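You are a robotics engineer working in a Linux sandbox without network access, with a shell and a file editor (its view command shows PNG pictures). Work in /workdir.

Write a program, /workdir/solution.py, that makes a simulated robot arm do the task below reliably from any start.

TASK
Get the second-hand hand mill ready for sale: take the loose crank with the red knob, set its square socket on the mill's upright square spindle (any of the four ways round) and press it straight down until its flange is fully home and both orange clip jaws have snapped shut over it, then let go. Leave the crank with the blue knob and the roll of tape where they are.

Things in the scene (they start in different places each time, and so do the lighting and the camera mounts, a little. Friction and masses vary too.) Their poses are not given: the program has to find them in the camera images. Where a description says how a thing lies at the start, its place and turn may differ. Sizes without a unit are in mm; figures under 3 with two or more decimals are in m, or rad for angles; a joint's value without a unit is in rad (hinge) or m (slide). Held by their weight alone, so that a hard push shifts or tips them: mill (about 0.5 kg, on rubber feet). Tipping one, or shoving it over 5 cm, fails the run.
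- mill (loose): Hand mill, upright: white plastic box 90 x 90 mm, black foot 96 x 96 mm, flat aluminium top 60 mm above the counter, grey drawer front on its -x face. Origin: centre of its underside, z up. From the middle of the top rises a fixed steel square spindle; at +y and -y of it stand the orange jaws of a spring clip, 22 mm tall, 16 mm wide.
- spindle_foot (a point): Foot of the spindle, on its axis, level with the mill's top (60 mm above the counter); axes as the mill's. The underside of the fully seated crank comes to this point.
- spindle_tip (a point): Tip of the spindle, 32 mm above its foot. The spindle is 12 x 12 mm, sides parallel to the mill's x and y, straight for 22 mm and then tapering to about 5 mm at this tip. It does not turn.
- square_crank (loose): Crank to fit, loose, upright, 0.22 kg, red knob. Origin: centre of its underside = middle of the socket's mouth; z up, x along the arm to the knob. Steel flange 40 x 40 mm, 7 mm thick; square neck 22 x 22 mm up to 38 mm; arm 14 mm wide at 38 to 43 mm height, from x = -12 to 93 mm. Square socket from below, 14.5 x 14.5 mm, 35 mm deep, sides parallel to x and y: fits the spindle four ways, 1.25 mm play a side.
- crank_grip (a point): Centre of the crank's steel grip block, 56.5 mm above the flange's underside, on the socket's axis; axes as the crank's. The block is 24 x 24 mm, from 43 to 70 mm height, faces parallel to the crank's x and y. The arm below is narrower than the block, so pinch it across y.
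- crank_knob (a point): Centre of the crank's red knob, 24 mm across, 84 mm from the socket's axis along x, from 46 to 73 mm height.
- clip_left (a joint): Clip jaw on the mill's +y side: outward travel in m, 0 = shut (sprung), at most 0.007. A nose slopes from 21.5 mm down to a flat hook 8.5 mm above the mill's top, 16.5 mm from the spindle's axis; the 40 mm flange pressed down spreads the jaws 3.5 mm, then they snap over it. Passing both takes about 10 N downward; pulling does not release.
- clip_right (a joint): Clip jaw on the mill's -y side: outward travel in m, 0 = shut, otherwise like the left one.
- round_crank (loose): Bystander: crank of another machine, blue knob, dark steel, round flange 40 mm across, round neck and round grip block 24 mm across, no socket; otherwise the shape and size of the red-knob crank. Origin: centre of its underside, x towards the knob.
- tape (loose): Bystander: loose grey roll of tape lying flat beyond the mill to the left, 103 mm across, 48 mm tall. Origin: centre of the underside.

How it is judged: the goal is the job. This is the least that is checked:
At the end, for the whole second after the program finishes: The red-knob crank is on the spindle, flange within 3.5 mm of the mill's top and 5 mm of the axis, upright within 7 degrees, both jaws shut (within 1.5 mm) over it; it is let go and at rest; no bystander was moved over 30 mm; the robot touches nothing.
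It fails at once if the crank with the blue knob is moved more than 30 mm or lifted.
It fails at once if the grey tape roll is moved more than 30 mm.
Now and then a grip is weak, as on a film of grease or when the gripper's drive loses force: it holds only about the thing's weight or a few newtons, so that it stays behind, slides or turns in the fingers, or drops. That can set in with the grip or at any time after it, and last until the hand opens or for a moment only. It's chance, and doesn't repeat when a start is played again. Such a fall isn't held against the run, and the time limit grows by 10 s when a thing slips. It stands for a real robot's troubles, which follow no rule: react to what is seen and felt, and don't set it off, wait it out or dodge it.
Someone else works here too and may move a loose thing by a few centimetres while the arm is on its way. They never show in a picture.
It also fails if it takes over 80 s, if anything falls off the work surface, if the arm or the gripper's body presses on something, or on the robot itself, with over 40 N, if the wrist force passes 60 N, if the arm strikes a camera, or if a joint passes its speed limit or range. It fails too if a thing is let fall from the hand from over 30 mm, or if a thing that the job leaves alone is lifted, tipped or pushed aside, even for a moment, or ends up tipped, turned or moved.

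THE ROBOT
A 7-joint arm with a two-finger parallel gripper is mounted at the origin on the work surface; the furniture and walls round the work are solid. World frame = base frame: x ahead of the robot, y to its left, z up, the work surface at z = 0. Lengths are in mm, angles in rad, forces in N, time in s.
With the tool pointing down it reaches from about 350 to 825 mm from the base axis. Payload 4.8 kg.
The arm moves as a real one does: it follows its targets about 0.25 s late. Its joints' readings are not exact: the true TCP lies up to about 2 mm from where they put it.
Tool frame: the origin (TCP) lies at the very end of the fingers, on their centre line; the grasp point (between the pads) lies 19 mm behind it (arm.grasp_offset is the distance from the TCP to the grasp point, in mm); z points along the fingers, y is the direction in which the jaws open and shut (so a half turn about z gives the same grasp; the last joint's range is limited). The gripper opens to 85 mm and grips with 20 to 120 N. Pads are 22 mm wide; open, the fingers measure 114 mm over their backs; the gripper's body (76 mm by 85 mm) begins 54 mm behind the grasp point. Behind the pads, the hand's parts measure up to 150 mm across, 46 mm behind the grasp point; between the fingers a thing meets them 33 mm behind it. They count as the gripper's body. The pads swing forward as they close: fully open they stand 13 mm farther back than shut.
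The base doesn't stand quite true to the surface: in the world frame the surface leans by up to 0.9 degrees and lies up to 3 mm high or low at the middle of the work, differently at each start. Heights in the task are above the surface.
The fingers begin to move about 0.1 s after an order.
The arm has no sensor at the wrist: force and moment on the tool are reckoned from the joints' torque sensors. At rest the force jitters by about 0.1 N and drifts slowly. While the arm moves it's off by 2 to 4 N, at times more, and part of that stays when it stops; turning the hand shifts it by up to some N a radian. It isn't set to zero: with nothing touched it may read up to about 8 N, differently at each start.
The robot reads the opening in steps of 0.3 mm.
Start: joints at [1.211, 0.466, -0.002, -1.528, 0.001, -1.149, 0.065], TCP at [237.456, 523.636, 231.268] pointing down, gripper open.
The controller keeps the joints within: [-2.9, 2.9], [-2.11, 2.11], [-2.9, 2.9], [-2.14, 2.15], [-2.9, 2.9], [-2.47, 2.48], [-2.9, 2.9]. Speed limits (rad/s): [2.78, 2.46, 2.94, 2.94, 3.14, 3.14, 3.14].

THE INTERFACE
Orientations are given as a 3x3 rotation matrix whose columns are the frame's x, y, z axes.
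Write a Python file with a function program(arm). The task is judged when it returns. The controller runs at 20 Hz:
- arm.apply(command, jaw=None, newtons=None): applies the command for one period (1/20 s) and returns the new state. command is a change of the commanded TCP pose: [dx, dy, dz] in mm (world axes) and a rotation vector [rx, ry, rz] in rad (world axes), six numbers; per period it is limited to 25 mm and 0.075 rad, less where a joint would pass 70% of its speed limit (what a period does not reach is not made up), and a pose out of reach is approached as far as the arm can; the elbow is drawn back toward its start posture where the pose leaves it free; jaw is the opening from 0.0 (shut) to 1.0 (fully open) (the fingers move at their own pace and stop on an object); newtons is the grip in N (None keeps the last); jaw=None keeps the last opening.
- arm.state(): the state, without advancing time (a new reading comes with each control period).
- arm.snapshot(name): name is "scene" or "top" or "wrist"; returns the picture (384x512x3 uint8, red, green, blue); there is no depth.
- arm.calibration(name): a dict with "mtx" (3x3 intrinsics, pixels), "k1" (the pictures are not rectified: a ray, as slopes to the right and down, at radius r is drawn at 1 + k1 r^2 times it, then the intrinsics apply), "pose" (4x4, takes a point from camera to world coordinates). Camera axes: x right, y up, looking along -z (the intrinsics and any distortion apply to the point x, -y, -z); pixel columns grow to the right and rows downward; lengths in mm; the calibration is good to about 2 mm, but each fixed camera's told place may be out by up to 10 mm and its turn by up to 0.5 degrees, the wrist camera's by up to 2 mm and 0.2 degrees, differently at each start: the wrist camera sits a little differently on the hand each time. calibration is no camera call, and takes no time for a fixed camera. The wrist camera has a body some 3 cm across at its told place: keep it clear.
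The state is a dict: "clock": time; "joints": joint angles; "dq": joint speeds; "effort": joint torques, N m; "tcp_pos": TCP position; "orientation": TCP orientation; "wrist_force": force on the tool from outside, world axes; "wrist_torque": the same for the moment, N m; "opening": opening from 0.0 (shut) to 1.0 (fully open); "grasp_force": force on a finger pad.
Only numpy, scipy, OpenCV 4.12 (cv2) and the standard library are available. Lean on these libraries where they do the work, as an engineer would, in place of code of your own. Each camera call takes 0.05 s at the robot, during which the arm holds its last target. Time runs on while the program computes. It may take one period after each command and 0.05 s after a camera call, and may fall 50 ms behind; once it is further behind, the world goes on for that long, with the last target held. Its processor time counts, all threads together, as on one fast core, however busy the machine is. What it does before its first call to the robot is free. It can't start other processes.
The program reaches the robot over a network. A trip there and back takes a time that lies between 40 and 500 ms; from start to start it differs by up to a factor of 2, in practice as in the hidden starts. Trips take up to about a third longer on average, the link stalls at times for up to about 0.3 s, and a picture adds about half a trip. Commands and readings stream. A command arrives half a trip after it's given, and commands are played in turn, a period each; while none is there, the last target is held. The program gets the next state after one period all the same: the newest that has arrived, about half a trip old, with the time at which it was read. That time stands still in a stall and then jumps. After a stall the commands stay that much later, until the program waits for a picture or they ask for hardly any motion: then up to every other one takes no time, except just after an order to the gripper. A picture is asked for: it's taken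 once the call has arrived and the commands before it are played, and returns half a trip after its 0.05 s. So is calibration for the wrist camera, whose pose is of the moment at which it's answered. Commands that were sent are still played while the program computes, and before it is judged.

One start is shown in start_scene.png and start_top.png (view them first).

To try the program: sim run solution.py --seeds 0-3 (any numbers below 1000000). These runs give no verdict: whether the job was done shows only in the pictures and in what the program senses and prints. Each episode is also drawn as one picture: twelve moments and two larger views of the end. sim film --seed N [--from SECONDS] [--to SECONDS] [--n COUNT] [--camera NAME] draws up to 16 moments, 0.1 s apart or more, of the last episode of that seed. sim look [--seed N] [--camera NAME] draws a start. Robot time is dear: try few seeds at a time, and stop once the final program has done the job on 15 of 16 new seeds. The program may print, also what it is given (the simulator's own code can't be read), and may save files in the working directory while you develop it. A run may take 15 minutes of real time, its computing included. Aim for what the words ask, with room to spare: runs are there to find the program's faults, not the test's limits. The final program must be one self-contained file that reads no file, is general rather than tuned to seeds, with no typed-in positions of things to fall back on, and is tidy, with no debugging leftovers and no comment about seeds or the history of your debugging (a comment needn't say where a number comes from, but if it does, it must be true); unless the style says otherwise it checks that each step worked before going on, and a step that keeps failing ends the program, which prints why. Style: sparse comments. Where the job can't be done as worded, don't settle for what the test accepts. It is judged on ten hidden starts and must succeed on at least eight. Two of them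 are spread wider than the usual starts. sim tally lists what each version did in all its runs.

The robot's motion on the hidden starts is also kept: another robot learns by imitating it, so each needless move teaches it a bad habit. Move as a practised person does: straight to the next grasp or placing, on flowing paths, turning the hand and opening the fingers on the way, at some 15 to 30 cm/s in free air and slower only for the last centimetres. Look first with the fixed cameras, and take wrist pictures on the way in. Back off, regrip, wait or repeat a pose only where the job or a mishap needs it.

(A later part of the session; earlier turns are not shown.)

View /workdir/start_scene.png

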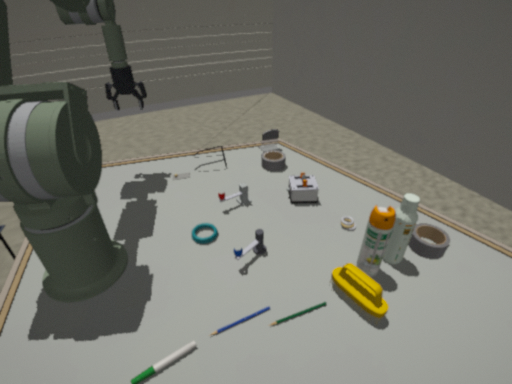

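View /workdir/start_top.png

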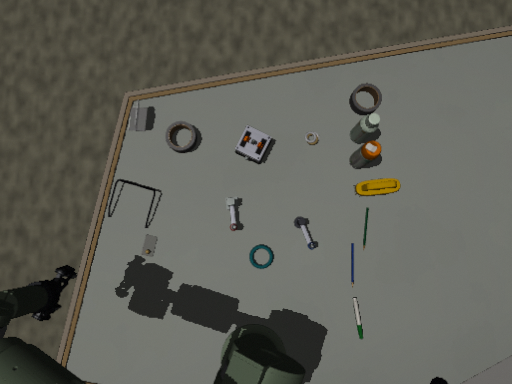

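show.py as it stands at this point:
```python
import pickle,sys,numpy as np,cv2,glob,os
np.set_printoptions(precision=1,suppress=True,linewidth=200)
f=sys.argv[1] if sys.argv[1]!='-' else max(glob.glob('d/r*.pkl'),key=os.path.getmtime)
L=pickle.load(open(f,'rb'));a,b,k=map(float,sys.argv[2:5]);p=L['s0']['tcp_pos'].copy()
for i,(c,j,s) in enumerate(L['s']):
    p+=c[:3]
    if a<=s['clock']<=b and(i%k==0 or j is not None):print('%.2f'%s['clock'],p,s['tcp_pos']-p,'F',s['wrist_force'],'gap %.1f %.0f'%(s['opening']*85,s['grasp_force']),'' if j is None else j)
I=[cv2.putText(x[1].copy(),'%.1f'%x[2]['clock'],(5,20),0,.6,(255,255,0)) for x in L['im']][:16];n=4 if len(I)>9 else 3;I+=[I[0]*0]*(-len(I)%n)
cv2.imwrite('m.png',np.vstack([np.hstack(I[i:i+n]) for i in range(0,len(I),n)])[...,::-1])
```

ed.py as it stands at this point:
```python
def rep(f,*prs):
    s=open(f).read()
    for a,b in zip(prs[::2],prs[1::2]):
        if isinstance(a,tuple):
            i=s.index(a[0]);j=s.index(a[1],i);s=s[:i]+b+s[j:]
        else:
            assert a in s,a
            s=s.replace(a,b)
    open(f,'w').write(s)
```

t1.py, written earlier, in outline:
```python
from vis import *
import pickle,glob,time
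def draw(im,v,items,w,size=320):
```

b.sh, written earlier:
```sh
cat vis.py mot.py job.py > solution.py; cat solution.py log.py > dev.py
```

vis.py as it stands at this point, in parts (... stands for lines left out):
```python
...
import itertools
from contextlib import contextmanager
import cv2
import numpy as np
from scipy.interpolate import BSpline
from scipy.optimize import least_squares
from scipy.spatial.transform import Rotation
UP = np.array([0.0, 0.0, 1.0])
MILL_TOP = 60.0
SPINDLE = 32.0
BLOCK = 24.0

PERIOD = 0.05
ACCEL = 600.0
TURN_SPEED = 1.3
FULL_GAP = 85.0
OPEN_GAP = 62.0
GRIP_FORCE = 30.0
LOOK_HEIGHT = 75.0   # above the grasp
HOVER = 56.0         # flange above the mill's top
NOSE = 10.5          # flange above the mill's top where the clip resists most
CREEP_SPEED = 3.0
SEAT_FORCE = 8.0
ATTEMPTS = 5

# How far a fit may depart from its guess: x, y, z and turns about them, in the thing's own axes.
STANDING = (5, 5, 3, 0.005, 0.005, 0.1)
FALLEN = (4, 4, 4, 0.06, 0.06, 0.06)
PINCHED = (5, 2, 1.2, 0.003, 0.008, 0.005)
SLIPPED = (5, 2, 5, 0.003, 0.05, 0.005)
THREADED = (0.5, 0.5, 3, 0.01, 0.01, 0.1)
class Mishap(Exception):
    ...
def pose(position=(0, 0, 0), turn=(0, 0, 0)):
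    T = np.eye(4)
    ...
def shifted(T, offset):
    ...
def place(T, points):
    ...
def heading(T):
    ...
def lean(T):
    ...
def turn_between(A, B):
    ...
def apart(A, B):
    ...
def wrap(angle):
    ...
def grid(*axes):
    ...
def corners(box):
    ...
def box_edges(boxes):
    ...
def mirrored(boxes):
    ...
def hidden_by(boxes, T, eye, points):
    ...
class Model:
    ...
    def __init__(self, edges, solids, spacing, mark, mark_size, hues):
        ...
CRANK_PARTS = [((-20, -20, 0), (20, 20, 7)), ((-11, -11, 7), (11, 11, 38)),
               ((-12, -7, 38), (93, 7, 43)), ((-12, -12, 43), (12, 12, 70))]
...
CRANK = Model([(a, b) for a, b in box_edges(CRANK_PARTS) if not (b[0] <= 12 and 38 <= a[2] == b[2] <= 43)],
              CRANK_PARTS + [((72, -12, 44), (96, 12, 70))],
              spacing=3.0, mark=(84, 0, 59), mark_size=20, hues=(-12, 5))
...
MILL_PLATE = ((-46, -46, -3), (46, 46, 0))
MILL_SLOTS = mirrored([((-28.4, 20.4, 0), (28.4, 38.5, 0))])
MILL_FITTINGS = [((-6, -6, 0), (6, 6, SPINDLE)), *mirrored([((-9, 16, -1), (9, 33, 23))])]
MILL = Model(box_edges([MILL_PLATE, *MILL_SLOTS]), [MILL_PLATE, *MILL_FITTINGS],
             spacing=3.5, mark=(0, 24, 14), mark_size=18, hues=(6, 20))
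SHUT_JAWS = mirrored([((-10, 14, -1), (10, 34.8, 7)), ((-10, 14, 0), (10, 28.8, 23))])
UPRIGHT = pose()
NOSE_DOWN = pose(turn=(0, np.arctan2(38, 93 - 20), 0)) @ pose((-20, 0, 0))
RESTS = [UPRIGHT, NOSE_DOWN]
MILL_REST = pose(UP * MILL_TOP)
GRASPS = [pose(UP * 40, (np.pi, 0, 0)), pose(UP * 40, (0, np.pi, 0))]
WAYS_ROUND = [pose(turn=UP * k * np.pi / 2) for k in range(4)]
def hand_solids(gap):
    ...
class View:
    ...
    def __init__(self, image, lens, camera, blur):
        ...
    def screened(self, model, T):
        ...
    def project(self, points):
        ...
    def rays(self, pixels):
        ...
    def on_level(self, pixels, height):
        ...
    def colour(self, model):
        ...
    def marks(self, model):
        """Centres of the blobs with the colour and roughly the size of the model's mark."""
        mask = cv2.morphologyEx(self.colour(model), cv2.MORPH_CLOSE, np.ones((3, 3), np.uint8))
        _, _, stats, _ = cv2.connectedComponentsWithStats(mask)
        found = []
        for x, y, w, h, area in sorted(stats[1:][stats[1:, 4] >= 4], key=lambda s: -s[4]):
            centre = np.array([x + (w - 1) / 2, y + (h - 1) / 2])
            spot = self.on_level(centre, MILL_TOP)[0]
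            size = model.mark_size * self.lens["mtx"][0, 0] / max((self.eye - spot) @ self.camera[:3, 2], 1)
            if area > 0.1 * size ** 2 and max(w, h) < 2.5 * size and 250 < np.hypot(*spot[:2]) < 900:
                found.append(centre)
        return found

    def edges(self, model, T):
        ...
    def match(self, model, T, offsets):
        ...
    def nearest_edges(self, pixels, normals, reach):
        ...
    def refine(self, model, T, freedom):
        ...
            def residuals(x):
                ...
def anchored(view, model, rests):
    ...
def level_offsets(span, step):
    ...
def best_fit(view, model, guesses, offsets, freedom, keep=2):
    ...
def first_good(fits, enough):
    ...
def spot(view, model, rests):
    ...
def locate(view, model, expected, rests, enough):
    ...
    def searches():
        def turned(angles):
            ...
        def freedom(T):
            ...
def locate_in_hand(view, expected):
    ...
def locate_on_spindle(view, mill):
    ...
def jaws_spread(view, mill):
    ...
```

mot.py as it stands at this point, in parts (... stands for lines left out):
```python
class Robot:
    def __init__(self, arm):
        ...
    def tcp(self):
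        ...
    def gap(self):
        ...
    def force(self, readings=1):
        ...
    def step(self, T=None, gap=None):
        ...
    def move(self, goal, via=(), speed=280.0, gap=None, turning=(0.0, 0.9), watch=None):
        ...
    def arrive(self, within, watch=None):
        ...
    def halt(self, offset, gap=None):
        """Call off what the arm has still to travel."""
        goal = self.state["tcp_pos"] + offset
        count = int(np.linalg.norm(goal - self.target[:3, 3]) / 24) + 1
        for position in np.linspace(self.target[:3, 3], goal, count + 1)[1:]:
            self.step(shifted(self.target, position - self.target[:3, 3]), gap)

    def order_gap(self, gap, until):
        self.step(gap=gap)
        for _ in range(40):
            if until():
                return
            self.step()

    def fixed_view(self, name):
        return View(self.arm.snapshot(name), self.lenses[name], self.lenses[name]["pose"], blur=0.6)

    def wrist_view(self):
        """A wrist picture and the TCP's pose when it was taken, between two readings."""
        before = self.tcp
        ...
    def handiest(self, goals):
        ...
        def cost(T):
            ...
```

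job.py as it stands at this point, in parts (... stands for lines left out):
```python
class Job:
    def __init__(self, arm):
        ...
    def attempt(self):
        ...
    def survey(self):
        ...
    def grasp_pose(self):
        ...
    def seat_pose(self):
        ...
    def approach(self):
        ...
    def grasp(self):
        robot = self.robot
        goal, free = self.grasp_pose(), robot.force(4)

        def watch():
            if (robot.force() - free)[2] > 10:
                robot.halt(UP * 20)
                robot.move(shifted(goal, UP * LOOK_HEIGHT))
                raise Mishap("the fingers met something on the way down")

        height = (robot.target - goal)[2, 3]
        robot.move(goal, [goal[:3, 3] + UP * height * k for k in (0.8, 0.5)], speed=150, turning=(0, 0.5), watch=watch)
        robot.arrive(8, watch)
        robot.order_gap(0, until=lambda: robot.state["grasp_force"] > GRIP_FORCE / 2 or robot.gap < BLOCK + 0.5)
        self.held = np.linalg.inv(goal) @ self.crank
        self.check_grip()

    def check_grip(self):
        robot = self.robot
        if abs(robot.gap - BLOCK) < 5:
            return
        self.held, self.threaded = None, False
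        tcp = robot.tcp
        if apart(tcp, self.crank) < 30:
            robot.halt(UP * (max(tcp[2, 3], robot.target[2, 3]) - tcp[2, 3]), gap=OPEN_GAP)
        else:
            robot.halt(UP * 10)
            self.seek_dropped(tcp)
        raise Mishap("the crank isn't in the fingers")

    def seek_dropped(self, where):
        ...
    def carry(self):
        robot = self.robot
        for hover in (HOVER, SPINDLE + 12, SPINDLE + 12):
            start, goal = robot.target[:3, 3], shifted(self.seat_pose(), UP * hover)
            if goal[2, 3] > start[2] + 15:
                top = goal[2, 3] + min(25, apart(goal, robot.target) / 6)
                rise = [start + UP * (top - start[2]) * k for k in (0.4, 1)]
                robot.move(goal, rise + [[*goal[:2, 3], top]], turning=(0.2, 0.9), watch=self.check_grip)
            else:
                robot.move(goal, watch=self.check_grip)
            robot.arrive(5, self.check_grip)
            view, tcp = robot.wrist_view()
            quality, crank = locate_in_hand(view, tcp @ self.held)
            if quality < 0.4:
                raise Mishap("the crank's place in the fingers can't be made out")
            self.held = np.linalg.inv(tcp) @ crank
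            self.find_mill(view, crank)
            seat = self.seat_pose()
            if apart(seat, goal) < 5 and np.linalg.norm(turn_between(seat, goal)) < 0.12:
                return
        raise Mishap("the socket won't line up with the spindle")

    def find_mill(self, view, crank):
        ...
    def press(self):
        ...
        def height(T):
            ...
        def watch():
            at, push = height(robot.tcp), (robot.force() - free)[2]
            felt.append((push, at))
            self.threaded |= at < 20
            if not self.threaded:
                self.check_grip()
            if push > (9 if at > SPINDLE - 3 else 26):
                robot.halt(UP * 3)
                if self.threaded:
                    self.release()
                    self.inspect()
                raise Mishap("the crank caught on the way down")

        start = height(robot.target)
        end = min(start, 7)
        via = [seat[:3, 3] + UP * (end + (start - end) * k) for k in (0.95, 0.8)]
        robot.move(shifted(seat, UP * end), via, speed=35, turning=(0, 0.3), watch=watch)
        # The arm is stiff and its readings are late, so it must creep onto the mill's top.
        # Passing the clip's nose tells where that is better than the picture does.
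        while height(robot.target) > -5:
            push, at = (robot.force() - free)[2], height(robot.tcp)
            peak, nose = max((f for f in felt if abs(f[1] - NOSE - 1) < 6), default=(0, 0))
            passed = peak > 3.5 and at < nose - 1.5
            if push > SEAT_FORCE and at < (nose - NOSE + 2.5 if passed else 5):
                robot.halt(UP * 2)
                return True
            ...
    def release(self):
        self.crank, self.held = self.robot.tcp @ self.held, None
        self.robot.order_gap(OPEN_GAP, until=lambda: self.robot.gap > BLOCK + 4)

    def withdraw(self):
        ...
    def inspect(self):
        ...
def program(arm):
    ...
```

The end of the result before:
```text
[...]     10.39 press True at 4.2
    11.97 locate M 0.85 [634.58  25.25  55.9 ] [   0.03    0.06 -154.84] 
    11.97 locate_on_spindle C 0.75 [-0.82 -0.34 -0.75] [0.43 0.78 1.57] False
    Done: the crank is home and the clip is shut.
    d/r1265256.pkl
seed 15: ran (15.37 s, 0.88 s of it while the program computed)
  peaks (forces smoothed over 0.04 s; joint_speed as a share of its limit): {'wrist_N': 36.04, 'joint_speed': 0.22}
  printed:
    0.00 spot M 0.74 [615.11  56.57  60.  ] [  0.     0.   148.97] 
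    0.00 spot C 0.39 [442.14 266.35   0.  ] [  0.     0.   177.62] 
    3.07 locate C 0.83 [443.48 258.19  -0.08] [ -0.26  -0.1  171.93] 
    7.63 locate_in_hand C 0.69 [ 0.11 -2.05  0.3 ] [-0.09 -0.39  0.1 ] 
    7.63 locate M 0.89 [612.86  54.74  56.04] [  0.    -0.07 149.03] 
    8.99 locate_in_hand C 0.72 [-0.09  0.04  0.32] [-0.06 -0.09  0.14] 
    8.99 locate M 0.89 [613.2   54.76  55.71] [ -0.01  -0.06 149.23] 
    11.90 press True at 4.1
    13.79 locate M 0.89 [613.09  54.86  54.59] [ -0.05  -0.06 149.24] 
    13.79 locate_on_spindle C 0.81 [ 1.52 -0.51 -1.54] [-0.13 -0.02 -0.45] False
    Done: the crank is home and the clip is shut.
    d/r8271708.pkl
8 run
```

```bash
cd /workdir; cat > pk.py <<'E'
import pickle,sys,numpy as np
np.set_printoptions(precision=1,suppress=True,linewidth=200)
for f in sys.argv[1:]:
    L=pickle.load(open(f'd/r{f}.pkl','rb'));P=L['s0']['tcp_pos']+np.cumsum([c[:3] for c,_,_ in L['s']],0);F=np.array([s['wrist_force'] for _,_,s in L['s']]);F-=np.median(F,0);k=np.linalg.norm(F,axis=1).argmax();print(f)
    for i in range(k-15,min(k+7,len(F))):
        s=L['s'][i][2];print('%.2f cmd %.1f z %.1f'%(s['clock'],P[i,2],s['tcp_pos'][2]),F[i],'%.1f'%(s['opening']*85),L['s'][i][1] or '')
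E
python3 pk.py 5221923 3659140 8271708; python3 show.py d/r7565551.pkl 5.8 9.5 2
```

```bash
cd /workdir; ls -t pics | head -8; cp $(ls -t pics/film_*_10.png | head -1) f.png
```

View /workdir/f.png

```text
5221923
12.60 cmd 92.8 z 94.9 [ 0.3 -1.9 -0.8] 23.5 
12.64 cmd 92.7 z 94.6 [-0.1 -1.8 -0.8] 23.5 
12.71 cmd 92.5 z 94.3 [ 0.2 -1.7 -0.4] 23.5 
12.74 cmd 92.4 z 94.1 [ 0.  -1.9 -0.6] 23.5 
12.80 cmd 92.2 z 93.9 [-0.7 -1.7 -0.5] 23.5 
12.84 cmd 92.1 z 93.8 [-0.6 -2.  -0.7] 23.5 
12.90 cmd 91.9 z 93.6 [-0.5 -1.2  5.2] 23.5 
12.94 cmd 91.8 z 93.6 [-1.6 -0.6 11.1] 23.5 
13.01 cmd 95.6 z 93.5 [-2.8 -0.5 16.7] 23.5 
13.03 cmd 95.6 z 93.5 [-3.  -0.2 18.9] 23.5 0.7294117647058823
13.11 cmd 95.6 z 93.4 [-4.2  0.4 27.2] 23.5 
13.14 cmd 95.6 z 93.4 [-4.9  0.5 30.7] 23.5 
13.20 cmd 95.6 z 93.4 [-5.9  0.6 36.8] 23.5 
13.26 cmd 95.6 z 93.3 [-6.9  0.7 42.4] 23.5 
13.29 cmd 95.6 z 93.3 [-7.7  1.1 45.6] 23.5 
13.34 cmd 95.6 z 93.3 [-9.1  1.  47.8] 23.5 
13.39 cmd 95.6 z 92.8 [-2.3 -2.8 -0.3] 26.0 
13.46 cmd 95.6 z 92.4 [-1.1 -2.1  0.5] 35.4 
13.50 cmd 96.5 z 92.2 [-0.3 -2.3  0.4] 41.7 
13.54 cmd 98.8 z 92.1 [-0.4 -2.1  1.2] 48.0 
13.58 cmd 102.4 z 92.1 [-0.7 -1.9  0.5] 53.9 
13.64 cmd 107.4 z 92.3 [-0.6 -1.9  0.6] 61.5 
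3659140
6.49 cmd 34.5 z 35.9 [ 0.9 -0.1  1.5] 62.1 
6.55 cmd 34.5 z 35.7 [ 1.3 -0.2  0.8] 62.1 
6.60 cmd 34.5 z 35.6 [0.6 0.  0.6] 57.4 
6.65 cmd 34.5 z 35.4 [ 0.9 -0.1  0.6] 50.2 
6.69 cmd 34.5 z 35.4 [ 0.6 -0.1  0.6] 43.9 
6.75 cmd 34.5 z 35.2 [ 0.4 -0.1  0.7] 35.1 
6.78 cmd 34.5 z 35.2 [ 0.2 -0.2  0.3] 30.1 
6.78 cmd 34.5 z 35.2 [ 0.2 -0.2  0.3] 30.1 
6.78 cmd 34.5 z 35.2 [ 0.2 -0.2  0.3] 30.1 
6.95 cmd 34.5 z 35.2 [-3.   3.1 30.1] 23.5 
7.00 cmd 36.1 z 35.1 [-3.8  2.7 34.3] 23.5 
7.05 cmd 39.0 z 35.1 [-4.4  3.  37.9] 23.5 
7.09 cmd 43.3 z 35.1 [-5.   3.3 40.3] 23.5 
7.15 cmd 49.1 z 35.1 [-5.1  3.5 43.5] 23.5 
7.17 cmd 56.4 z 35.1 [-5.7  3.5 44.8] 23.5 
7.25 cmd 65.2 z 35.1 [-6.7  3.  45.5] 23.5 
7.30 cmd 75.5 z 35.2 [-4.6  0.6 23.1] 23.5 
7.35 cmd 87.2 z 35.4 [ 0.5 -0.2 -1.8] 23.5 
7.40 cmd 100.3 z 36.0 [ 0.4 -0.2 -2.1] 23.5 
7.45 cmd 114.2 z 37.3 [ 1.3 -0.4 -2.6] 23.5 
7.49 cmd 128.1 z 39.2 [ 1.5  0.4 -2.7] 23.5 
7.55 cmd 141.9 z 43.7 [ 2.  -0.2 -3.6] 23.5 
8271708
11.45 cmd 99.1 z 100.4 [-0.6 -1.7 -2.9] 23.5 
11.50 cmd 98.9 z 100.2 [ 0.4 -1.6 -0.8] 23.5 
11.55 cmd 98.8 z 100.0 [-0.1 -1.3 -0.6] 23.5 
11.59 cmd 98.6 z 99.9 [-0.2 -1.3 -0.4] 23.5 
11.65 cmd 98.5 z 99.7 [-0.4 -1.1 -0.4] 23.5 
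11.71 cmd 98.3 z 99.6 [-0.1 -1.  -0.6] 23.5 
11.76 cmd 98.2 z 99.4 [ 0.1 -1.2  1.6] 23.5 
11.80 cmd 98.0 z 99.3 [ 0.  -1.   5.2] 23.5 
11.86 cmd 97.9 z 99.2 [-1.1 -0.8  9.8] 23.5 
11.90 cmd 101.2 z 99.2 [-1.8 -0.9 13.5] 23.5 
11.96 cmd 101.2 z 99.1 [-2.9 -0.9 18.5] 23.5 0.7294117647058823
12.01 cmd 101.2 z 99.1 [-3.5 -0.6 23. ] 23.5 
12.06 cmd 101.2 z 99.0 [-4.5 -0.6 26.3] 23.5 
12.09 cmd 101.2 z 99.0 [-5.  -0.9 28.1] 23.5 
12.13 cmd 101.2 z 98.9 [-5.4 -1.2 31.9] 23.5 
12.20 cmd 101.2 z 98.9 [-6.6 -1.2 37.6] 23.5 
12.25 cmd 101.2 z 98.9 [-8.  -1.  35.9] 23.5 
12.29 cmd 101.2 z 98.9 [-0.4 -1.6  1.8] 24.8 
12.35 cmd 101.2 z 98.7 [-0.4 -1.2  1.7] 32.9 
12.40 cmd 102.2 z 98.6 [-0.6 -0.5  1.9] 40.4 
12.45 cmd 104.5 z 98.7 [-0.1 -0.3  1.6] 47.7 
12.51 cmd 108.1 z 99.1 [-0.3 -1.2  1.6] 56.4 
5.87 [ 578.5 -179.7   36.4] [ 0.  -0.  28.5] F [3.8 7.1 2.5] gap 62.1 0 
5.95 [ 578.5 -179.7   36.4] [-1.2  0.1 16.5] F [4.4 7.  3.7] gap 62.1 0 
6.08 [ 578.5 -179.7   36.4] [-2.1  0.6  4.6] F [3.1 6.8 3.3] gap 62.1 0 
6.12 [ 578.5 -179.7   36.4] [-2.   0.7  2.6] F [3.2 6.6 3.4] gap 62.1 0 0.0
6.17 [ 578.5 -179.7   36.4] [-1.4  0.6  1.4] F [3.2 6.7 4.3] gap 62.1 0 
6.27 [ 578.5 -179.7   36.4] [-0.8  0.5  0.4] F [2.3 7.5 3.9] gap 62.1 0 
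6.38 [ 578.5 -179.7   36.4] [-0.7  0.5 -0.7] F [2.4 7.6 4.1] gap 62.1 0 
6.47 [ 578.5 -179.7   36.4] [-0.8  0.6 -1. ] F [2.3 7.9 4.4] gap 62.1 0 
6.57 [ 578.5 -179.7   36.4] [-0.4  0.5 -0.5] F [2.9 7.5 4.2] gap 53.9 0 
6.67 [ 578.5 -179.7   36.4] [0.1 0.4 0.5] F [2.4 7.1 3.6] gap 37.6 0 
6.78 [ 578.5 -179.7   36.4] [0.4 0.3 1.1] F [3.1 6.8 3.2] gap 23.5 33 
6.88 [ 578.5 -179.7   40.8] [ 0.5  0.3 -3.3] F [2.9 7.  7.3] gap 23.5 34 
6.94 [ 578.5 -179.7   50.8] [  0.6   0.3 -13.2] F [ 2.5  8.5 12.5] gap 23.5 34 
7.08 [ 578.5 -179.7   66.5] [  0.4   0.3 -29.2] F [3.2 7.3 3.8] gap 23.8 6 
7.18 [ 578.5 -179.7   87.9] [  0.1   0.5 -51. ] F [3.5 7.3 3.8] gap 23.8 5 
7.27 [ 578.5 -179.7  114.5] [  0.1   0.5 -77.4] F [2.7 6.7 3.1] gap 23.8 5 
7.38 [ 578.6 -179.5  141.8] [   1.2   -0.3 -102.3] F [3.  6.9 2.4] gap 23.8 5 
7.47 [ 581.2 -166.1  164.6] [  -3.4  -13.1 -119.4] F [3.7 7.7 2.1] gap 23.8 4 
7.57 [ 585.9 -141.6  175.5] [ -11.2  -36.8 -119.2] F [2.8 6.2 1. ] gap 23.8 4 
7.66 [ 591.1 -115.1  179.9] [ -18.4  -62.8 -108. ] F [3.  7.1 1.6] gap 21.6 0 
7.78 [ 588.5 -120.7  180.7] [-14.6 -57.4 -79.6] F [3.5 7.3 1.2] gap 1.9 0 0.7294117647058823
7.83 [ 583.4 -139.8  180.7] [ -8.8 -38.2 -68.8] F [2.4 6.8 1.8] gap 0.0 0 0.7294117647058823
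7.87 [ 578.2 -158.9  180.7] [ -2.9 -18.6 -57.8] F [2.9 5.7 2.5] gap 0.0 0 0.7294117647058823
7.92 [ 573.1 -178.   180.7] [  3.3   2.  -43.1] F [3.2 5.8 3.3] gap 0.0 0 0.7294117647058823
7.96 [ 573.2 -178.   179.6] [  4.1   4.2 -34.1] F [2.5 5.3 2.8] gap 0.0 0 0.7294117647058823
8.06 [ 573.7 -178.2  173.4] [ 7.6 18.2 -9. ] F [2.5 5.5 2.9] gap 0.0 0 
8.18 [ 574.6 -178.5  161.8] [13.5 46.9 14.9] F [4.1 7.9 4.7] gap 3.4 0 
8.28 [ 576.  -178.9  144.9] [12.7 53.7 34.1] F [3.5 8.4 3.5] gap 16.9 0 
8.35 [ 577.3 -179.3  128.6] [ 8.3 44.2 50.5] F [3.5 8.4 3.7] gap 28.2 0 
8.47 [ 578.1 -179.6  117.7] [ 1.4 21.2 61.5] F [3.1 7.8 3.7] gap 46.7 0 
8.57 [ 578.5 -179.7  112.2] [-1.  10.5 66.4] F [2.3 7.2 4.6] gap 61.1 0 
8.68 [ 578.5 -179.7  111.4] [ 2.5  4.8 61.8] F [2.6 7.3 5.3] gap 62.1 0 
8.78 [ 578.5 -179.7  111.4] [ 1.7  0.9 47.6] F [2.  6.1 4. ] gap 62.1 0 
8.88 [ 578.5 -179.7  111.4] [-1.1 -0.1 28.3] F [3.  6.2 4.7] gap 62.1 0 
8.97 [ 578.5 -179.7  111.4] [-2.7  0.2 11.7] F [3.2 6.2 4.1] gap 62.1 0
```

```text
film_32_15.png
film_32_14.png
film_32_13.png
film_32_12.png
film_32_11.png
film_32_10.png
film_32_9.png
film_32_8.png
```

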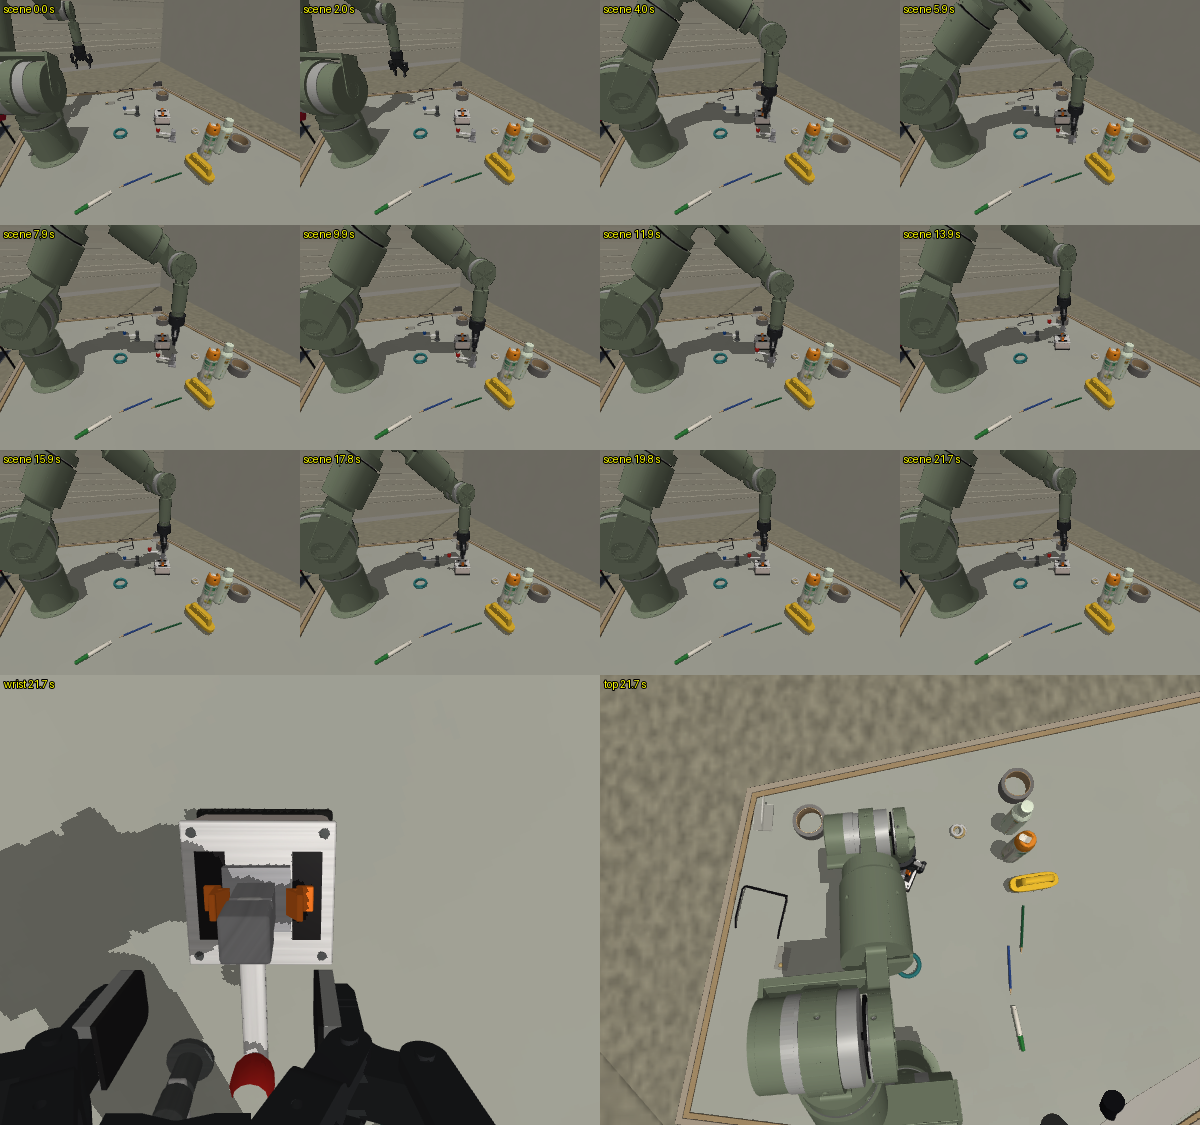

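```bash
cd /workdir; python3 - <<'E'
from ed import rep
rep('vis.py',"GRIP_FORCE = 30.0","GRIP_FORCE = 25.0","CREEP_SPEED = 3.0","CREEP_SPEED = 2.0","SEAT_FORCE = 8.0","SEAT_FORCE = 7.0",
('        _, _, stats, _ = cv2','    def edges'),'''        _, _, stats, _ = cv2.connectedComponentsWithStats(mask)
        found = []
        for x, y, w, h, area in stats[1:][stats[1:, 4] >= 4]:
            centre = (x + (w - 1) / 2, y + (h - 1) / 2)
            point = self.on_level(centre, MILL_TOP)[0]
            size = model.mark_size * self.lens["mtx"][0, 0] / max((self.eye - point) @ self.camera[:3, 2], 1)
            if area > 0.1 * size ** 2 and max(w, h) < 2.5 * size and 250 < np.hypot(*point[:2]) < 900:
                found.append((np.percentile(self.hsv[y:y + h, x:x + w, 1], 75), centre))
        return [centre for _, centre in sorted(found, reverse=True)]

''',"the model's mark.\"\"\"","the model's mark, purest first.\"\"\"")
rep('mot.py',("    def order_gap","    def fixed_view"),'''    def close(self, give):
        """Shut the fingers, easing upward as they meet: the pads swing forward and would bear down."""
        start = self.target
        self.step(gap=0)
        for tick in range(40):
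            if self.state["grasp_force"] > GRIP_FORCE / 2 or self.gap < BLOCK + 0.5:
                return
            self.step(shifted(start, UP * np.clip(0.4 * (tick - 2), 0, give)))

    def open(self):
        self.step(gap=OPEN_GAP)
        for _ in range(40):
            if self.gap > BLOCK + 4:
                return
            self.step()
        raise Mishap("the fingers don't open")

''')
rep('job.py',('        robot.order_gap(0','        self.held = np'),"        robot.close(give=1.5 if self.threaded else 4)\n",
"self.robot.order_gap(OPEN_GAP, until=lambda: self.robot.gap > BLOCK + 4)","self.robot.open()",
"                robot.halt(UP * 2)\n","                robot.halt(UP * 3, gap=OPEN_GAP)\n","apart(seat, goal) < 5","apart(seat, goal) < 6.5",
'''        if abs(robot.gap - BLOCK) < 5:
            return
''','''        if abs(robot.gap - BLOCK) < 5:
            return
''')
E
sh b.sh
mkdir -p lk; for s in $(seq 100 169); do p=$(sim look --seed $s --camera top | awk '{print $2}'); cp $p lk/$s.png; done
cat > t6.py <<'E'
from t1 import *
c=pickle.load(open('d/s_01.pkl','rb'))['top'][1];I=[];A=[]
for f in sorted(glob.glob('lk/*.png')):
    im=cv2.imread(f)[...,::-1].copy();v=View(im,c,c['pose'],.6)
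    a,C=spot(v,CRANK,[UPRIGHT]);b,M=spot(v,MILL,[MILL_REST])
    if C is None:print(f,'none');C=M
    A.append([a,b,*C[:2,3],*M[:2,3],apart(C,M),len(v.marks(CRANK))]);I.append(cv2.putText(draw(im,v,[(CRANK,C)],90,190),'%s %.2f'%(f[3:6],a),(2,14),0,.5,(255,255,0)))
A=np.array(A);print(A.min(0),A.max(0),np.sort(A[:,0])[:6]);sheet(I,10)
E
python3 t6.py
```

View /workdir/m.png

```text
[   0.3     0.6   328.4  -310.55  484.24 -158.58  102.62    1.  ] [  0.62   0.83 618.43 335.99 686.34 155.35 472.57   2.  ] [0.3  0.32 0.32 0.34 0.36 0.36]
```

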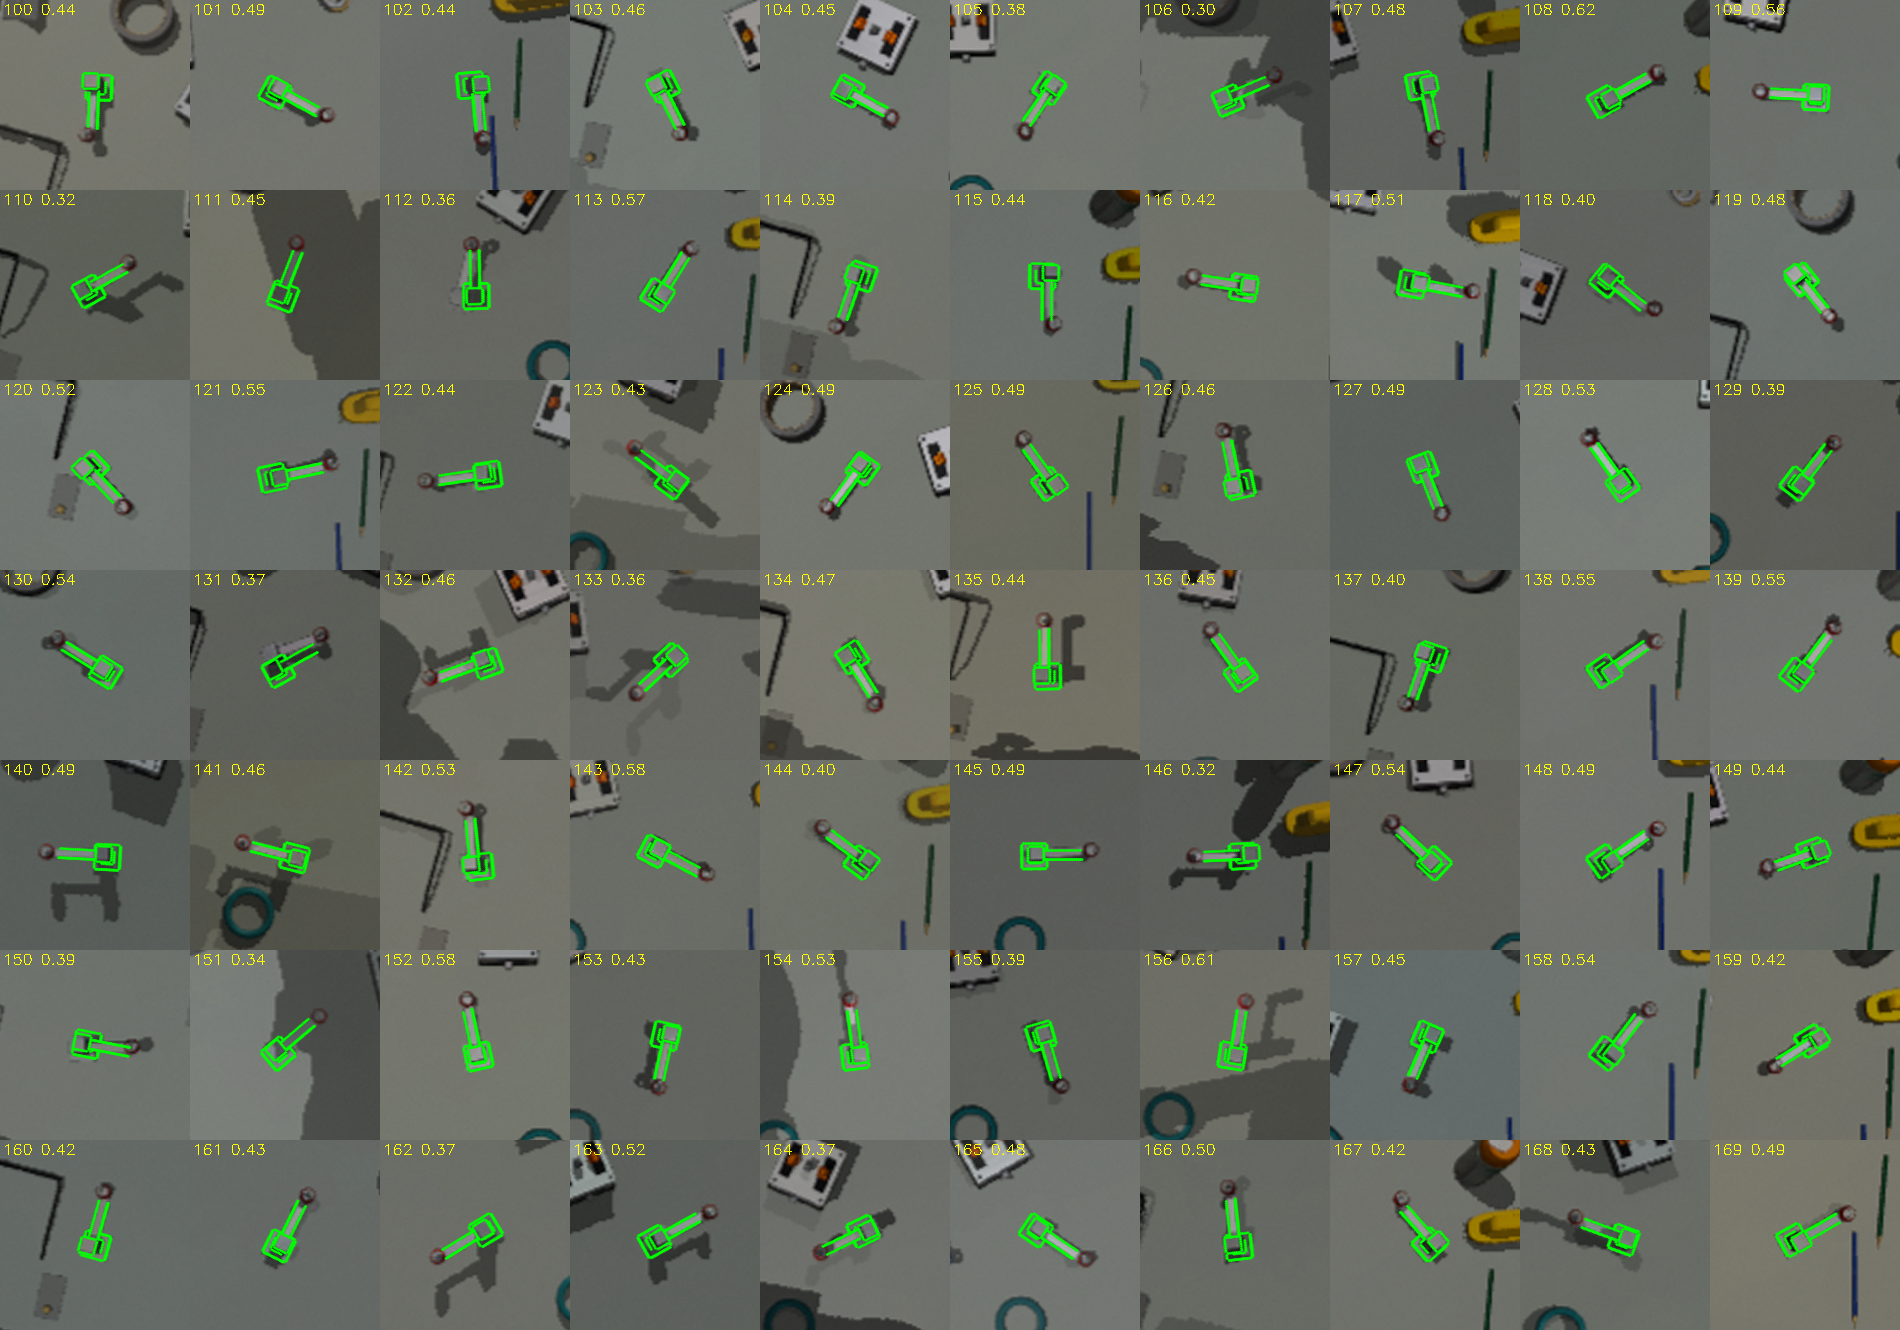

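```bash
cd /workdir; cat > t7.py <<'E'
from t1 import *
import os
o=pickle.load(open('d/s_01.pkl','rb'));c=o['top'][1]
vt=View(o['top'][0],c,c['pose'],.6);vs=View(o['scene'][0],o['scene'][1],o['scene'][1]['pose'],.6)
a,b=vt.rays((375,138))[0],vs.rays((379,220))[0];t=np.linalg.lstsq(np.c_[a,-b],vs.eye-vt.eye,rcond=None)[0];top=vt.eye+a*t[0];print('can top',top,vs.eye+b*t[1])
R=[]
for f in sorted(glob.glob('lk/*.png')):
    im=cv2.imread(f)[...,::-1].copy();v=View(im,c,c['pose'],.6);_,C=spot(v,CRANK,[UPRIGHT])
    m=v.colour(MILL)*(v.hsv[...,1]>170);n,_,st,ce=cv2.connectedComponentsWithStats(m.astype(np.uint8));k=1+st[1:,4].argmax();can=v.on_level(ce[k],top[2]-15)[0]
    def cost(T):
        turn=wrap(heading(T)-1.145);j=abs(.065+np.arctan2(T[1,3],T[0,3])-1.145-turn);return abs(turn)+.5*j+10*max(j-2.3,0)
    G=min([C@g for g in GRASPS],key=cost);R.append((np.linalg.norm((place(G,(79.5,24.6,-143))-can)[:2]),np.linalg.norm((C[:3,3]-can)[:2]),int(f[3:6]),np.degrees(heading(G))))
print(np.array(sorted(R)[:6]));print(np.array(sorted(R,key=lambda r:r[1])[:5]))
for f in sorted(glob.glob('d/r*.pkl'),key=os.path.getmtime)[-14:]:
    P=np.array([s['tcp_pos'] for _,_,s in pickle.load(open(f,'rb'))['s']]);i=np.argmax(P[:,2]<68);j=np.argmax(P[:,2]<42)+8;print('%.1f'%np.linalg.norm((P[i]-P[j])[:2]),end=' ')
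E
python3 t7.py
```

```text
can top [ 659.05 -337.68  184.63] [ 672.84 -348.61  190.96]
[[ 85.84 156.1  115.    -2.38]
 [113.15 141.61 167.    40.11]
 [120.77 203.94 133.   -48.22]
 [124.98 203.77 107.     9.08]
 [131.2  214.26 157.   -25.3 ]
 [132.2  176.83 159.   -59.68]]
[[113.15 141.61 167.    40.11]
 [205.75 148.81 149.   108.86]
 [ 85.84 156.1  115.    -2.38]
 [200.99 166.74 146.    91.67]
 [132.2  176.83 159.   -59.68]]
3.3 1.3 1.0 1.1 1.5 0.9 0.4 2.5 1.3 1.0 2.9 1.8 1.3 0.9
```

```bash
cd /workdir; python3 - <<'E'
from ed import rep
rep('vis.py',"OPEN_GAP = 62.0","OPEN_GAP = 52.0")
rep('job.py','''        if abs(robot.gap - BLOCK) < 5:
            return
''','''        if abs(robot.gap - BLOCK) < 5:
            lift = np.linalg.norm((robot.target @ self.held - self.crank)[:3, 3])
            if 15 < lift < 40 and robot.state["grasp_force"] < GRIP_FORCE / 3:
                robot.halt(np.zeros(3), gap=OPEN_GAP)
                self.release()
                self.withdraw()
                raise Mishap("the grip is weak")
            return
''')
E
sh b.sh; for s in 104 112 115 131; do sim run dev.py --seeds $s | grep -v -e drawn -e '1 run'; done
```

```text
seed 104: ran (13.66 s, 0.63 s of it while the program computed)
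  peaks (forces smoothed over 0.04 s; joint_speed as a share of its limit): {'wrist_N': 26.98, 'joint_speed': 0.18}
  printed:
    0.00 spot M 0.84 [544.02 134.7   60.  ] [  0.    0.  154.7] 
    0.00 spot C 0.49 [454.12 183.81   0.  ] [   0.      0.   -119.36] 
    3.21 locate C 0.71 [460.79 177.88  -1.05] [  -0.28    0.2  -121.57] 
    6.74 locate_in_hand C 0.72 [ 0.41 -0.76  0.22] [-0.04 -0.28  0.13] 
    6.74 locate M 0.87 [550.82 129.57  57.52] [ -0.01  -0.03 154.84] 
    10.55 press True at 2.3
    12.10 locate M 0.89 [550.05 129.41  56.76] [  0.     0.03 154.87] 
    12.10 locate_on_spindle C 0.75 [-0.74 -0.75  1.45] [-0.66  0.12 89.68] False
    Done: the crank is home and the clip is shut.
    d/r3384285.pkl
seed 112: ran (14.48 s, 0.97 s of it while the program computed)
  peaks (forces smoothed over 0.04 s; joint_speed as a share of its limit): {'wrist_N': 39.5, 'joint_speed': 0.21}
  printed:
    0.00 spot M 0.81 [608.12  45.41  60.  ] [  0.     0.   -33.41] 
    0.00 spot C 0.41 [438.71 108.26   0.  ] [0. 0. 0.] 
    3.33 locate C 0.64 [434.36 121.91  -5.3 ] [  0.25  -0.13 -12.09] 
    7.32 locate_in_hand C 0.73 [ 0.72 -1.25 -0.31] [ 0.06  0.04 -0.41] 
    7.32 locate M 0.89 [601.46  32.33  55.3 ] [ -0.03   0.12 147.19] 
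    8.70 locate_in_hand C 0.71 [-0.06  0.08 -0.28] [ 0.01 -0.1  -0.13] 
    8.70 locate M 0.90 [600.59  33.52  54.51] [ -0.01   0.03 147.59] 
    11.45 press True at 3.1
    12.93 locate M 0.91 [600.07  32.65  53.91] [  0.01   0.11 147.43] 
    12.93 locate_on_spindle C 0.69 [ 0.4  -1.12  3.21] [  0.04  -0.36 179.59] False
    Done: the crank is home and the clip is shut.
    d/r5994714.pkl
seed 115: ran (17.02 s, 0.89 s of it while the program computed)
  peaks (forces smoothed over 0.04 s; joint_speed as a share of its limit): {'wrist_N': 15.51, 'joint_speed': 0.24}
  printed:
    0.00 spot M 0.69 [563.55  55.45  60.  ] [   0.      0.   -159.46] 
    0.00 spot C 0.45 [ 543.07 -244.17    0.  ] [  0.     0.   177.62] 
    4.72 locate C 0.76 [ 551.19 -245.82   -3.51] [  -0.12   -0.14 -179.64] 
    8.93 locate_in_hand C 0.78 [-0.33 -0.29 -0.52] [-0.15  0.18  0.16] 
    8.93 locate M 0.90 [565.61  56.77  54.47] [   0.08   -0.04 -157.54] 
    10.21 locate_in_hand C 0.80 [ 0.09 -0.11 -0.1 ] [-0.1  -0.04  0.02] 
    10.21 locate M 0.91 [565.59  57.23  54.27] [   0.06   -0.08 -157.49] 
    13.82 press True at 0.1
    15.43 locate M 0.91 [566.16  56.84  52.25] [   0.03   -0.13 -157.45] 
    15.43 locate_on_spindle C 0.74 [ 0.74 -1.08 -0.74] [ 0.13 -0.13 -1.22] False
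    Done: the crank is home and the clip is shut.
    d/r9127261.pkl
seed 131: ran (16.02 s, 0.71 s of it while the program computed)
  peaks (forces smoothed over 0.04 s; joint_speed as a share of its limit): {'wrist_N': 37.51, 'joint_speed': 0.5}
  printed:
    0.00 spot M 0.79 [672.55  75.89  60.  ] [  0.    0.  154.7] 
    0.00 spot C 0.38 [449.63 210.77   0.  ] [  0.     0.   -56.33] 
    3.77 locate C 0.72 [475.84 219.64  -1.3 ] [  0.29   0.1  -66.27] 
    5.07 locate C 0.80 [476.99 219.57  -1.73] [ -0.26   0.14 -67.48] 
    9.54 locate_in_hand C 0.79 [-0.48 -0.92 -0.54] [-0.08 -0.62  0.  ] 
    9.54 locate M 0.91 [672.39  77.36  54.44] [  0.09   0.02 156.32] 
    12.51 press True at 4.8
    14.42 locate M 0.91 [672.73  77.64  54.13] [  0.14  -0.02 156.48] 
    14.42 locate_on_spindle C 0.79 [-0.07  1.35 -0.34] [-0.03  0.1  90.28] False
    Done: the crank is home and the clip is shut.
    d/r2431542.pkl
```

```bash
cd /workdir; python3 pk.py 5994714 2431542
cat > fault.py <<'E'
_st=Robot.step;_F={'done':False}
def _step(s,T=None,gap=None):
    j=_J[0]
    if not _F['done'] and j.held is not None:
        d=apart(s.tcp,j.mill)
        if MODE=='press' and d<8 and s.tcp[2,3]<131: gap=26.5;_F['done']=True
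        if MODE=='drop' and apart(s.tcp,j.crank)>25: gap=26;_F['done']=True;_F['n']=0
        if MODE=='low' and s.target[2,3]>42: gap=26;_F['done']=True
    if 'n' in _F:
        _F['n']+=1
        if _F['n']==6:gap=0
    _st(s,T,gap)
Robot.step=_step
E
for m in press:14 drop:15 low:11; do (cat dev.py; echo "MODE='${m%:*}'"; cat fault.py) > devf.py; sim run devf.py --seeds ${m#*:}; done
```

```text
5994714
4.27 cmd 34.7 z 57.0 [ 1.6 -0.1  1.2] 52.0 
4.33 cmd 34.7 z 48.8 [ 1.4 -0.5  0.7] 52.0 
4.38 cmd 34.7 z 44.1 [ 0.5 -0.2  1.6] 52.0 
4.44 cmd 34.7 z 40.2 [0.6 0.2 1.2] 52.0 
4.49 cmd 34.7 z 38.2 [-0.4  0.   0.8] 52.0 
4.54 cmd 34.7 z 37.3 [-0.4  0.1  1.4] 52.0 
4.58 cmd 34.7 z 37.0 [-0.1  0.1  1.2] 52.0 
4.64 cmd 34.7 z 36.7 [-0.1 -0.1  1.5] 52.0 
4.68 cmd 35.1 z 36.5 [-0.2 -0.1  0.9] 52.0 
4.74 cmd 35.5 z 36.2 [ 0.3 -0.5  1.1] 44.8 
4.78 cmd 35.9 z 36.1 [ 0.8 -0.5  1.4] 38.9 
4.84 cmd 36.3 z 35.8 [ 0.4 -0.8  1.2] 30.1 
4.89 cmd 36.7 z 35.7 [-2.8 -2.4 25.4] 23.5 
4.94 cmd 38.3 z 35.7 [-2.5 -0.8 29.4] 23.5 
4.98 cmd 41.2 z 35.7 [-3.6  0.9 34.3] 23.5 
5.03 cmd 45.6 z 35.7 [-4.2  0.  40.4] 23.5 
5.09 cmd 51.5 z 35.7 [-3.4 -1.8 38. ] 23.5 
5.13 cmd 58.9 z 35.7 [-1.4 -4.  21.7] 23.5 
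5.17 cmd 67.7 z 35.9 [-0.1 -2.8  4.9] 23.5 
5.23 cmd 78.1 z 36.3 [ 0.1 -1.  -2.7] 23.5 
5.29 cmd 89.9 z 37.5 [ 0.6 -0.5 -3.4] 23.5 
5.32 cmd 103.2 z 38.5 [ 0.6 -0.4 -3.6] 23.5 
2431542
12.06 cmd 100.0 z 101.8 [-0.5  0.4  0.2] 23.5 
12.11 cmd 99.9 z 101.5 [-0.2  0.8 -1.9] 23.5 
12.16 cmd 99.8 z 101.2 [ 0.4  0.8 -2. ] 23.5 
12.19 cmd 99.7 z 101.0 [-0.  -0.  -0.8] 23.5 
12.26 cmd 99.6 z 100.7 [ 0.2  0.1 -0.8] 23.5 
12.30 cmd 99.5 z 100.5 [ 0.4  0.3 -0.7] 23.5 
12.35 cmd 99.4 z 100.2 [ 0.7  0.5 -1. ] 23.5 
12.40 cmd 99.3 z 100.0 [ 1.2  0.5 -0.9] 23.5 
12.46 cmd 99.2 z 99.8 [0.8 1.2 7.3] 23.5 
12.51 cmd 102.8 z 99.8 [-0.   1.8 12.4] 23.5 0.611764705882353
12.56 cmd 102.8 z 99.7 [-1.   2.2 16.3] 23.5 0.611764705882353
12.61 cmd 102.8 z 99.7 [-1.3  2.2 21.4] 23.5 
12.63 cmd 102.8 z 99.7 [-1.4  2.5 24.4] 23.5 
12.72 cmd 102.8 z 99.6 [-3.   3.3 33.2] 23.5 
12.76 cmd 102.8 z 99.5 [-4.   3.7 37.2] 23.5 
12.82 cmd 102.8 z 99.6 [-4.3  2.9 37.3] 23.5 
12.85 cmd 102.8 z 99.3 [ 0.3 -0.5 -0.5] 26.0 
12.90 cmd 102.8 z 99.0 [ 0.5 -0.3 -0.2] 32.9 
12.95 cmd 103.8 z 98.7 [ 0.4 -0.6  0. ] 40.4 
13.02 cmd 106.1 z 99.0 [-0.2 -0.9 -0.8] 50.2 
13.03 cmd 109.7 z 99.1 [-0.2 -1.6 -0.8] 51.4 
13.10 cmd 114.6 z 100.2 [-0.7 -1.4 -0.8] 52.0 
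seed 14: ran (27.74 s, 1.57 s of it while the program computed)
  peaks (forces smoothed over 0.04 s; joint_speed as a share of its limit): {'wrist_N': 49.62, 'joint_speed': 0.17}
  printed:
    0.00 spot M 0.80 [636.55  37.41  60.  ] [   0.      0.   -153.74] 
    0.00 spot C 0.47 [474.61 310.95   0.  ] [   0.      0.   -136.55] 
    2.84 locate C 0.78 [472.77 296.77  -0.7 ] [  -0.17    0.13 -136.89] 
    7.09 locate_in_hand C 0.72 [ 0.01  0.32 -0.82] [-0.04 -0.45 -0.05] 
    7.09 locate M 0.85 [634.91  25.23  57.08] [   0.05    0.01 -154.72] 
    11.77 press False at -3.7
    12.42 locate M 0.78 [635.14  25.59  58.81] [  -0.02    0.14 -154.83] 
    12.42 locate_on_spindle C 0.50 [ 0.22  0.43 17.69] [-0.53  0.69 -0.06] True
    Setback: the flange isn't home under the clip.
    17.80 press False at -3.2
    18.34 locate M 0.80 [635.21  25.62  58.8 ] [  -0.01    0.13 -154.83] 
    18.34 locate_on_spindle C 0.44 [ 0.29  0.25 19.34] [-0.8   0.49  0.16] True
    19.86 locate M 0.81 [633.79  25.26  55.27] [   0.      0.14 -154.87] 
    19.86 locate_on_spindle C 0.60 [-0.36  0.45 20.68] [-0.95  0.27  1.16] True
    Setback: the crank isn't on the spindle.
    23.26 locate M 0.81 [636.2   25.36  59.68] [   0.05    0.12 -154.75] 
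    23.26 locate_on_spindle C 0.72 [-1.2   1.22 -0.26] [ 0.53  0.54 -0.23] False
    Setback: the crank caught on the way down.
    24.75 press True at -0.3
    26.17 locate M 0.85 [634.03  25.38  55.73] [   0.03    0.04 -154.82] 
    26.17 locate_on_spindle C 0.78 [-0.53  0.88 -0.69] [ 0.31  0.64 -0.08] False
    Done: the crank is home and the clip is shut.
    d/r4650583.pkl
seed 14 drawn, picture: /workdir/pics/film_37_14.png
1 run
seed 15: ran (24.73 s, 1.76 s of it while the program computed)
  peaks (forces smoothed over 0.04 s; joint_speed as a share of its limit): {'wrist_N': 2.8, 'joint_speed': 0.37}
  printed:
    0.00 spot M 0.74 [615.11  56.57  60.  ] [  0.     0.   148.97] 
    0.00 spot C 0.39 [442.14 266.35   0.  ] [  0.     0.   177.62] 
    3.10 locate C 0.85 [443.14 258.28  -0.54] [ -0.22  -0.1  171.88] 
    Setback: the crank isn't in the fingers.
    7.96 spot C 0.26 [518.55  86.94   0.  ] [   0.      0.   -113.63] 
    10.90 locate C 0.36 [516.48  80.3   -1.44] [  -0.08   -0.02 -127.44] 
    Setback: the crank isn't under the hand.
    10.90 spot C 0.14 [526.07  85.2    0.  ] [   0.      0.   -119.36] 
    10.90 spot C 0.15 [ 526.42 -130.63    0.  ] [  0.     0.   131.78] 
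    Setback: the fixed cameras don't show the crank.
    14.53 spot C 0.27 [522.45  85.21   0.  ] [   0.      0.   -119.36] 
    18.02 locate C 0.46 [540.31  58.53  -2.09] [  -0.02   -0.04 -118.71] 
    19.37 locate C 0.33 [517.76  75.88  -4.48] [   0.03   -0.27 -128.89] 
    Setback: the crank isn't under the hand.
    19.37 spot C 0.14 [552.82  89.31   9.23] [   0.     27.5  -130.82] 
    19.37 spot C 0.15 [ 526.42 -130.63    0.  ] [  0.     0.   131.78] 
    Setback: the fixed cameras don't show the crank.
    Giving up after 5 attempts: the fixed cameras don't show the crank.
    d/r2868917.pkl
seed 15 drawn, picture: /workdir/pics/film_38_15.png
1 run
seed 11: ran (11.92 s, 1.21 s of it while the program computed)
  peaks (forces smoothed over 0.04 s; joint_speed as a share of its limit): {'wrist_N': 2.52, 'joint_speed': 0.2}
  printed:
    0.00 spot M 0.77 [593.19 -34.86  60.  ] [  0.     0.   148.97] 
    0.00 spot C 0.44 [556.4  147.24   0.  ] [  0.     0.   160.43] 
    3.63 locate C 0.84 [564.35 147.82  -5.48] [ -0.17   0.13 162.78] 
    8.14 locate_in_hand C 0.37 [15.96  3.99 -8.47] [  0.08 -15.65  -0.09] 
    Setback: the crank's place in the fingers can't be made out.
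    8.72 locate_in_hand C 0.36 [-20.24   2.4    7.4 ] [-0.06 17.06 -0.23] 
    Setback: the crank's place in the fingers can't be made out.
    9.28 locate_in_hand C 0.35 [-20.39   2.14   7.73] [-0.09 16.92 -0.25] 
    Setback: the crank's place in the fingers can't be made out.
    9.81 locate_in_hand C 0.36 [-22.65   2.27   8.81] [-0.12 19.29 -0.2 ] 
    Setback: the crank's place in the fingers can't be made out.
    10.32 locate_in_hand C 0.37 [-22.25   2.27   8.35] [-0.15 18.37 -0.26] 
    Setback: the crank's place in the fingers can't be made out.
    Giving up after 5 attempts: the crank's place in the fingers can't be made out.
    d/r4641159.pkl
seed 11 drawn, picture: /workdir/pics/film_39_11.png
1 run
```

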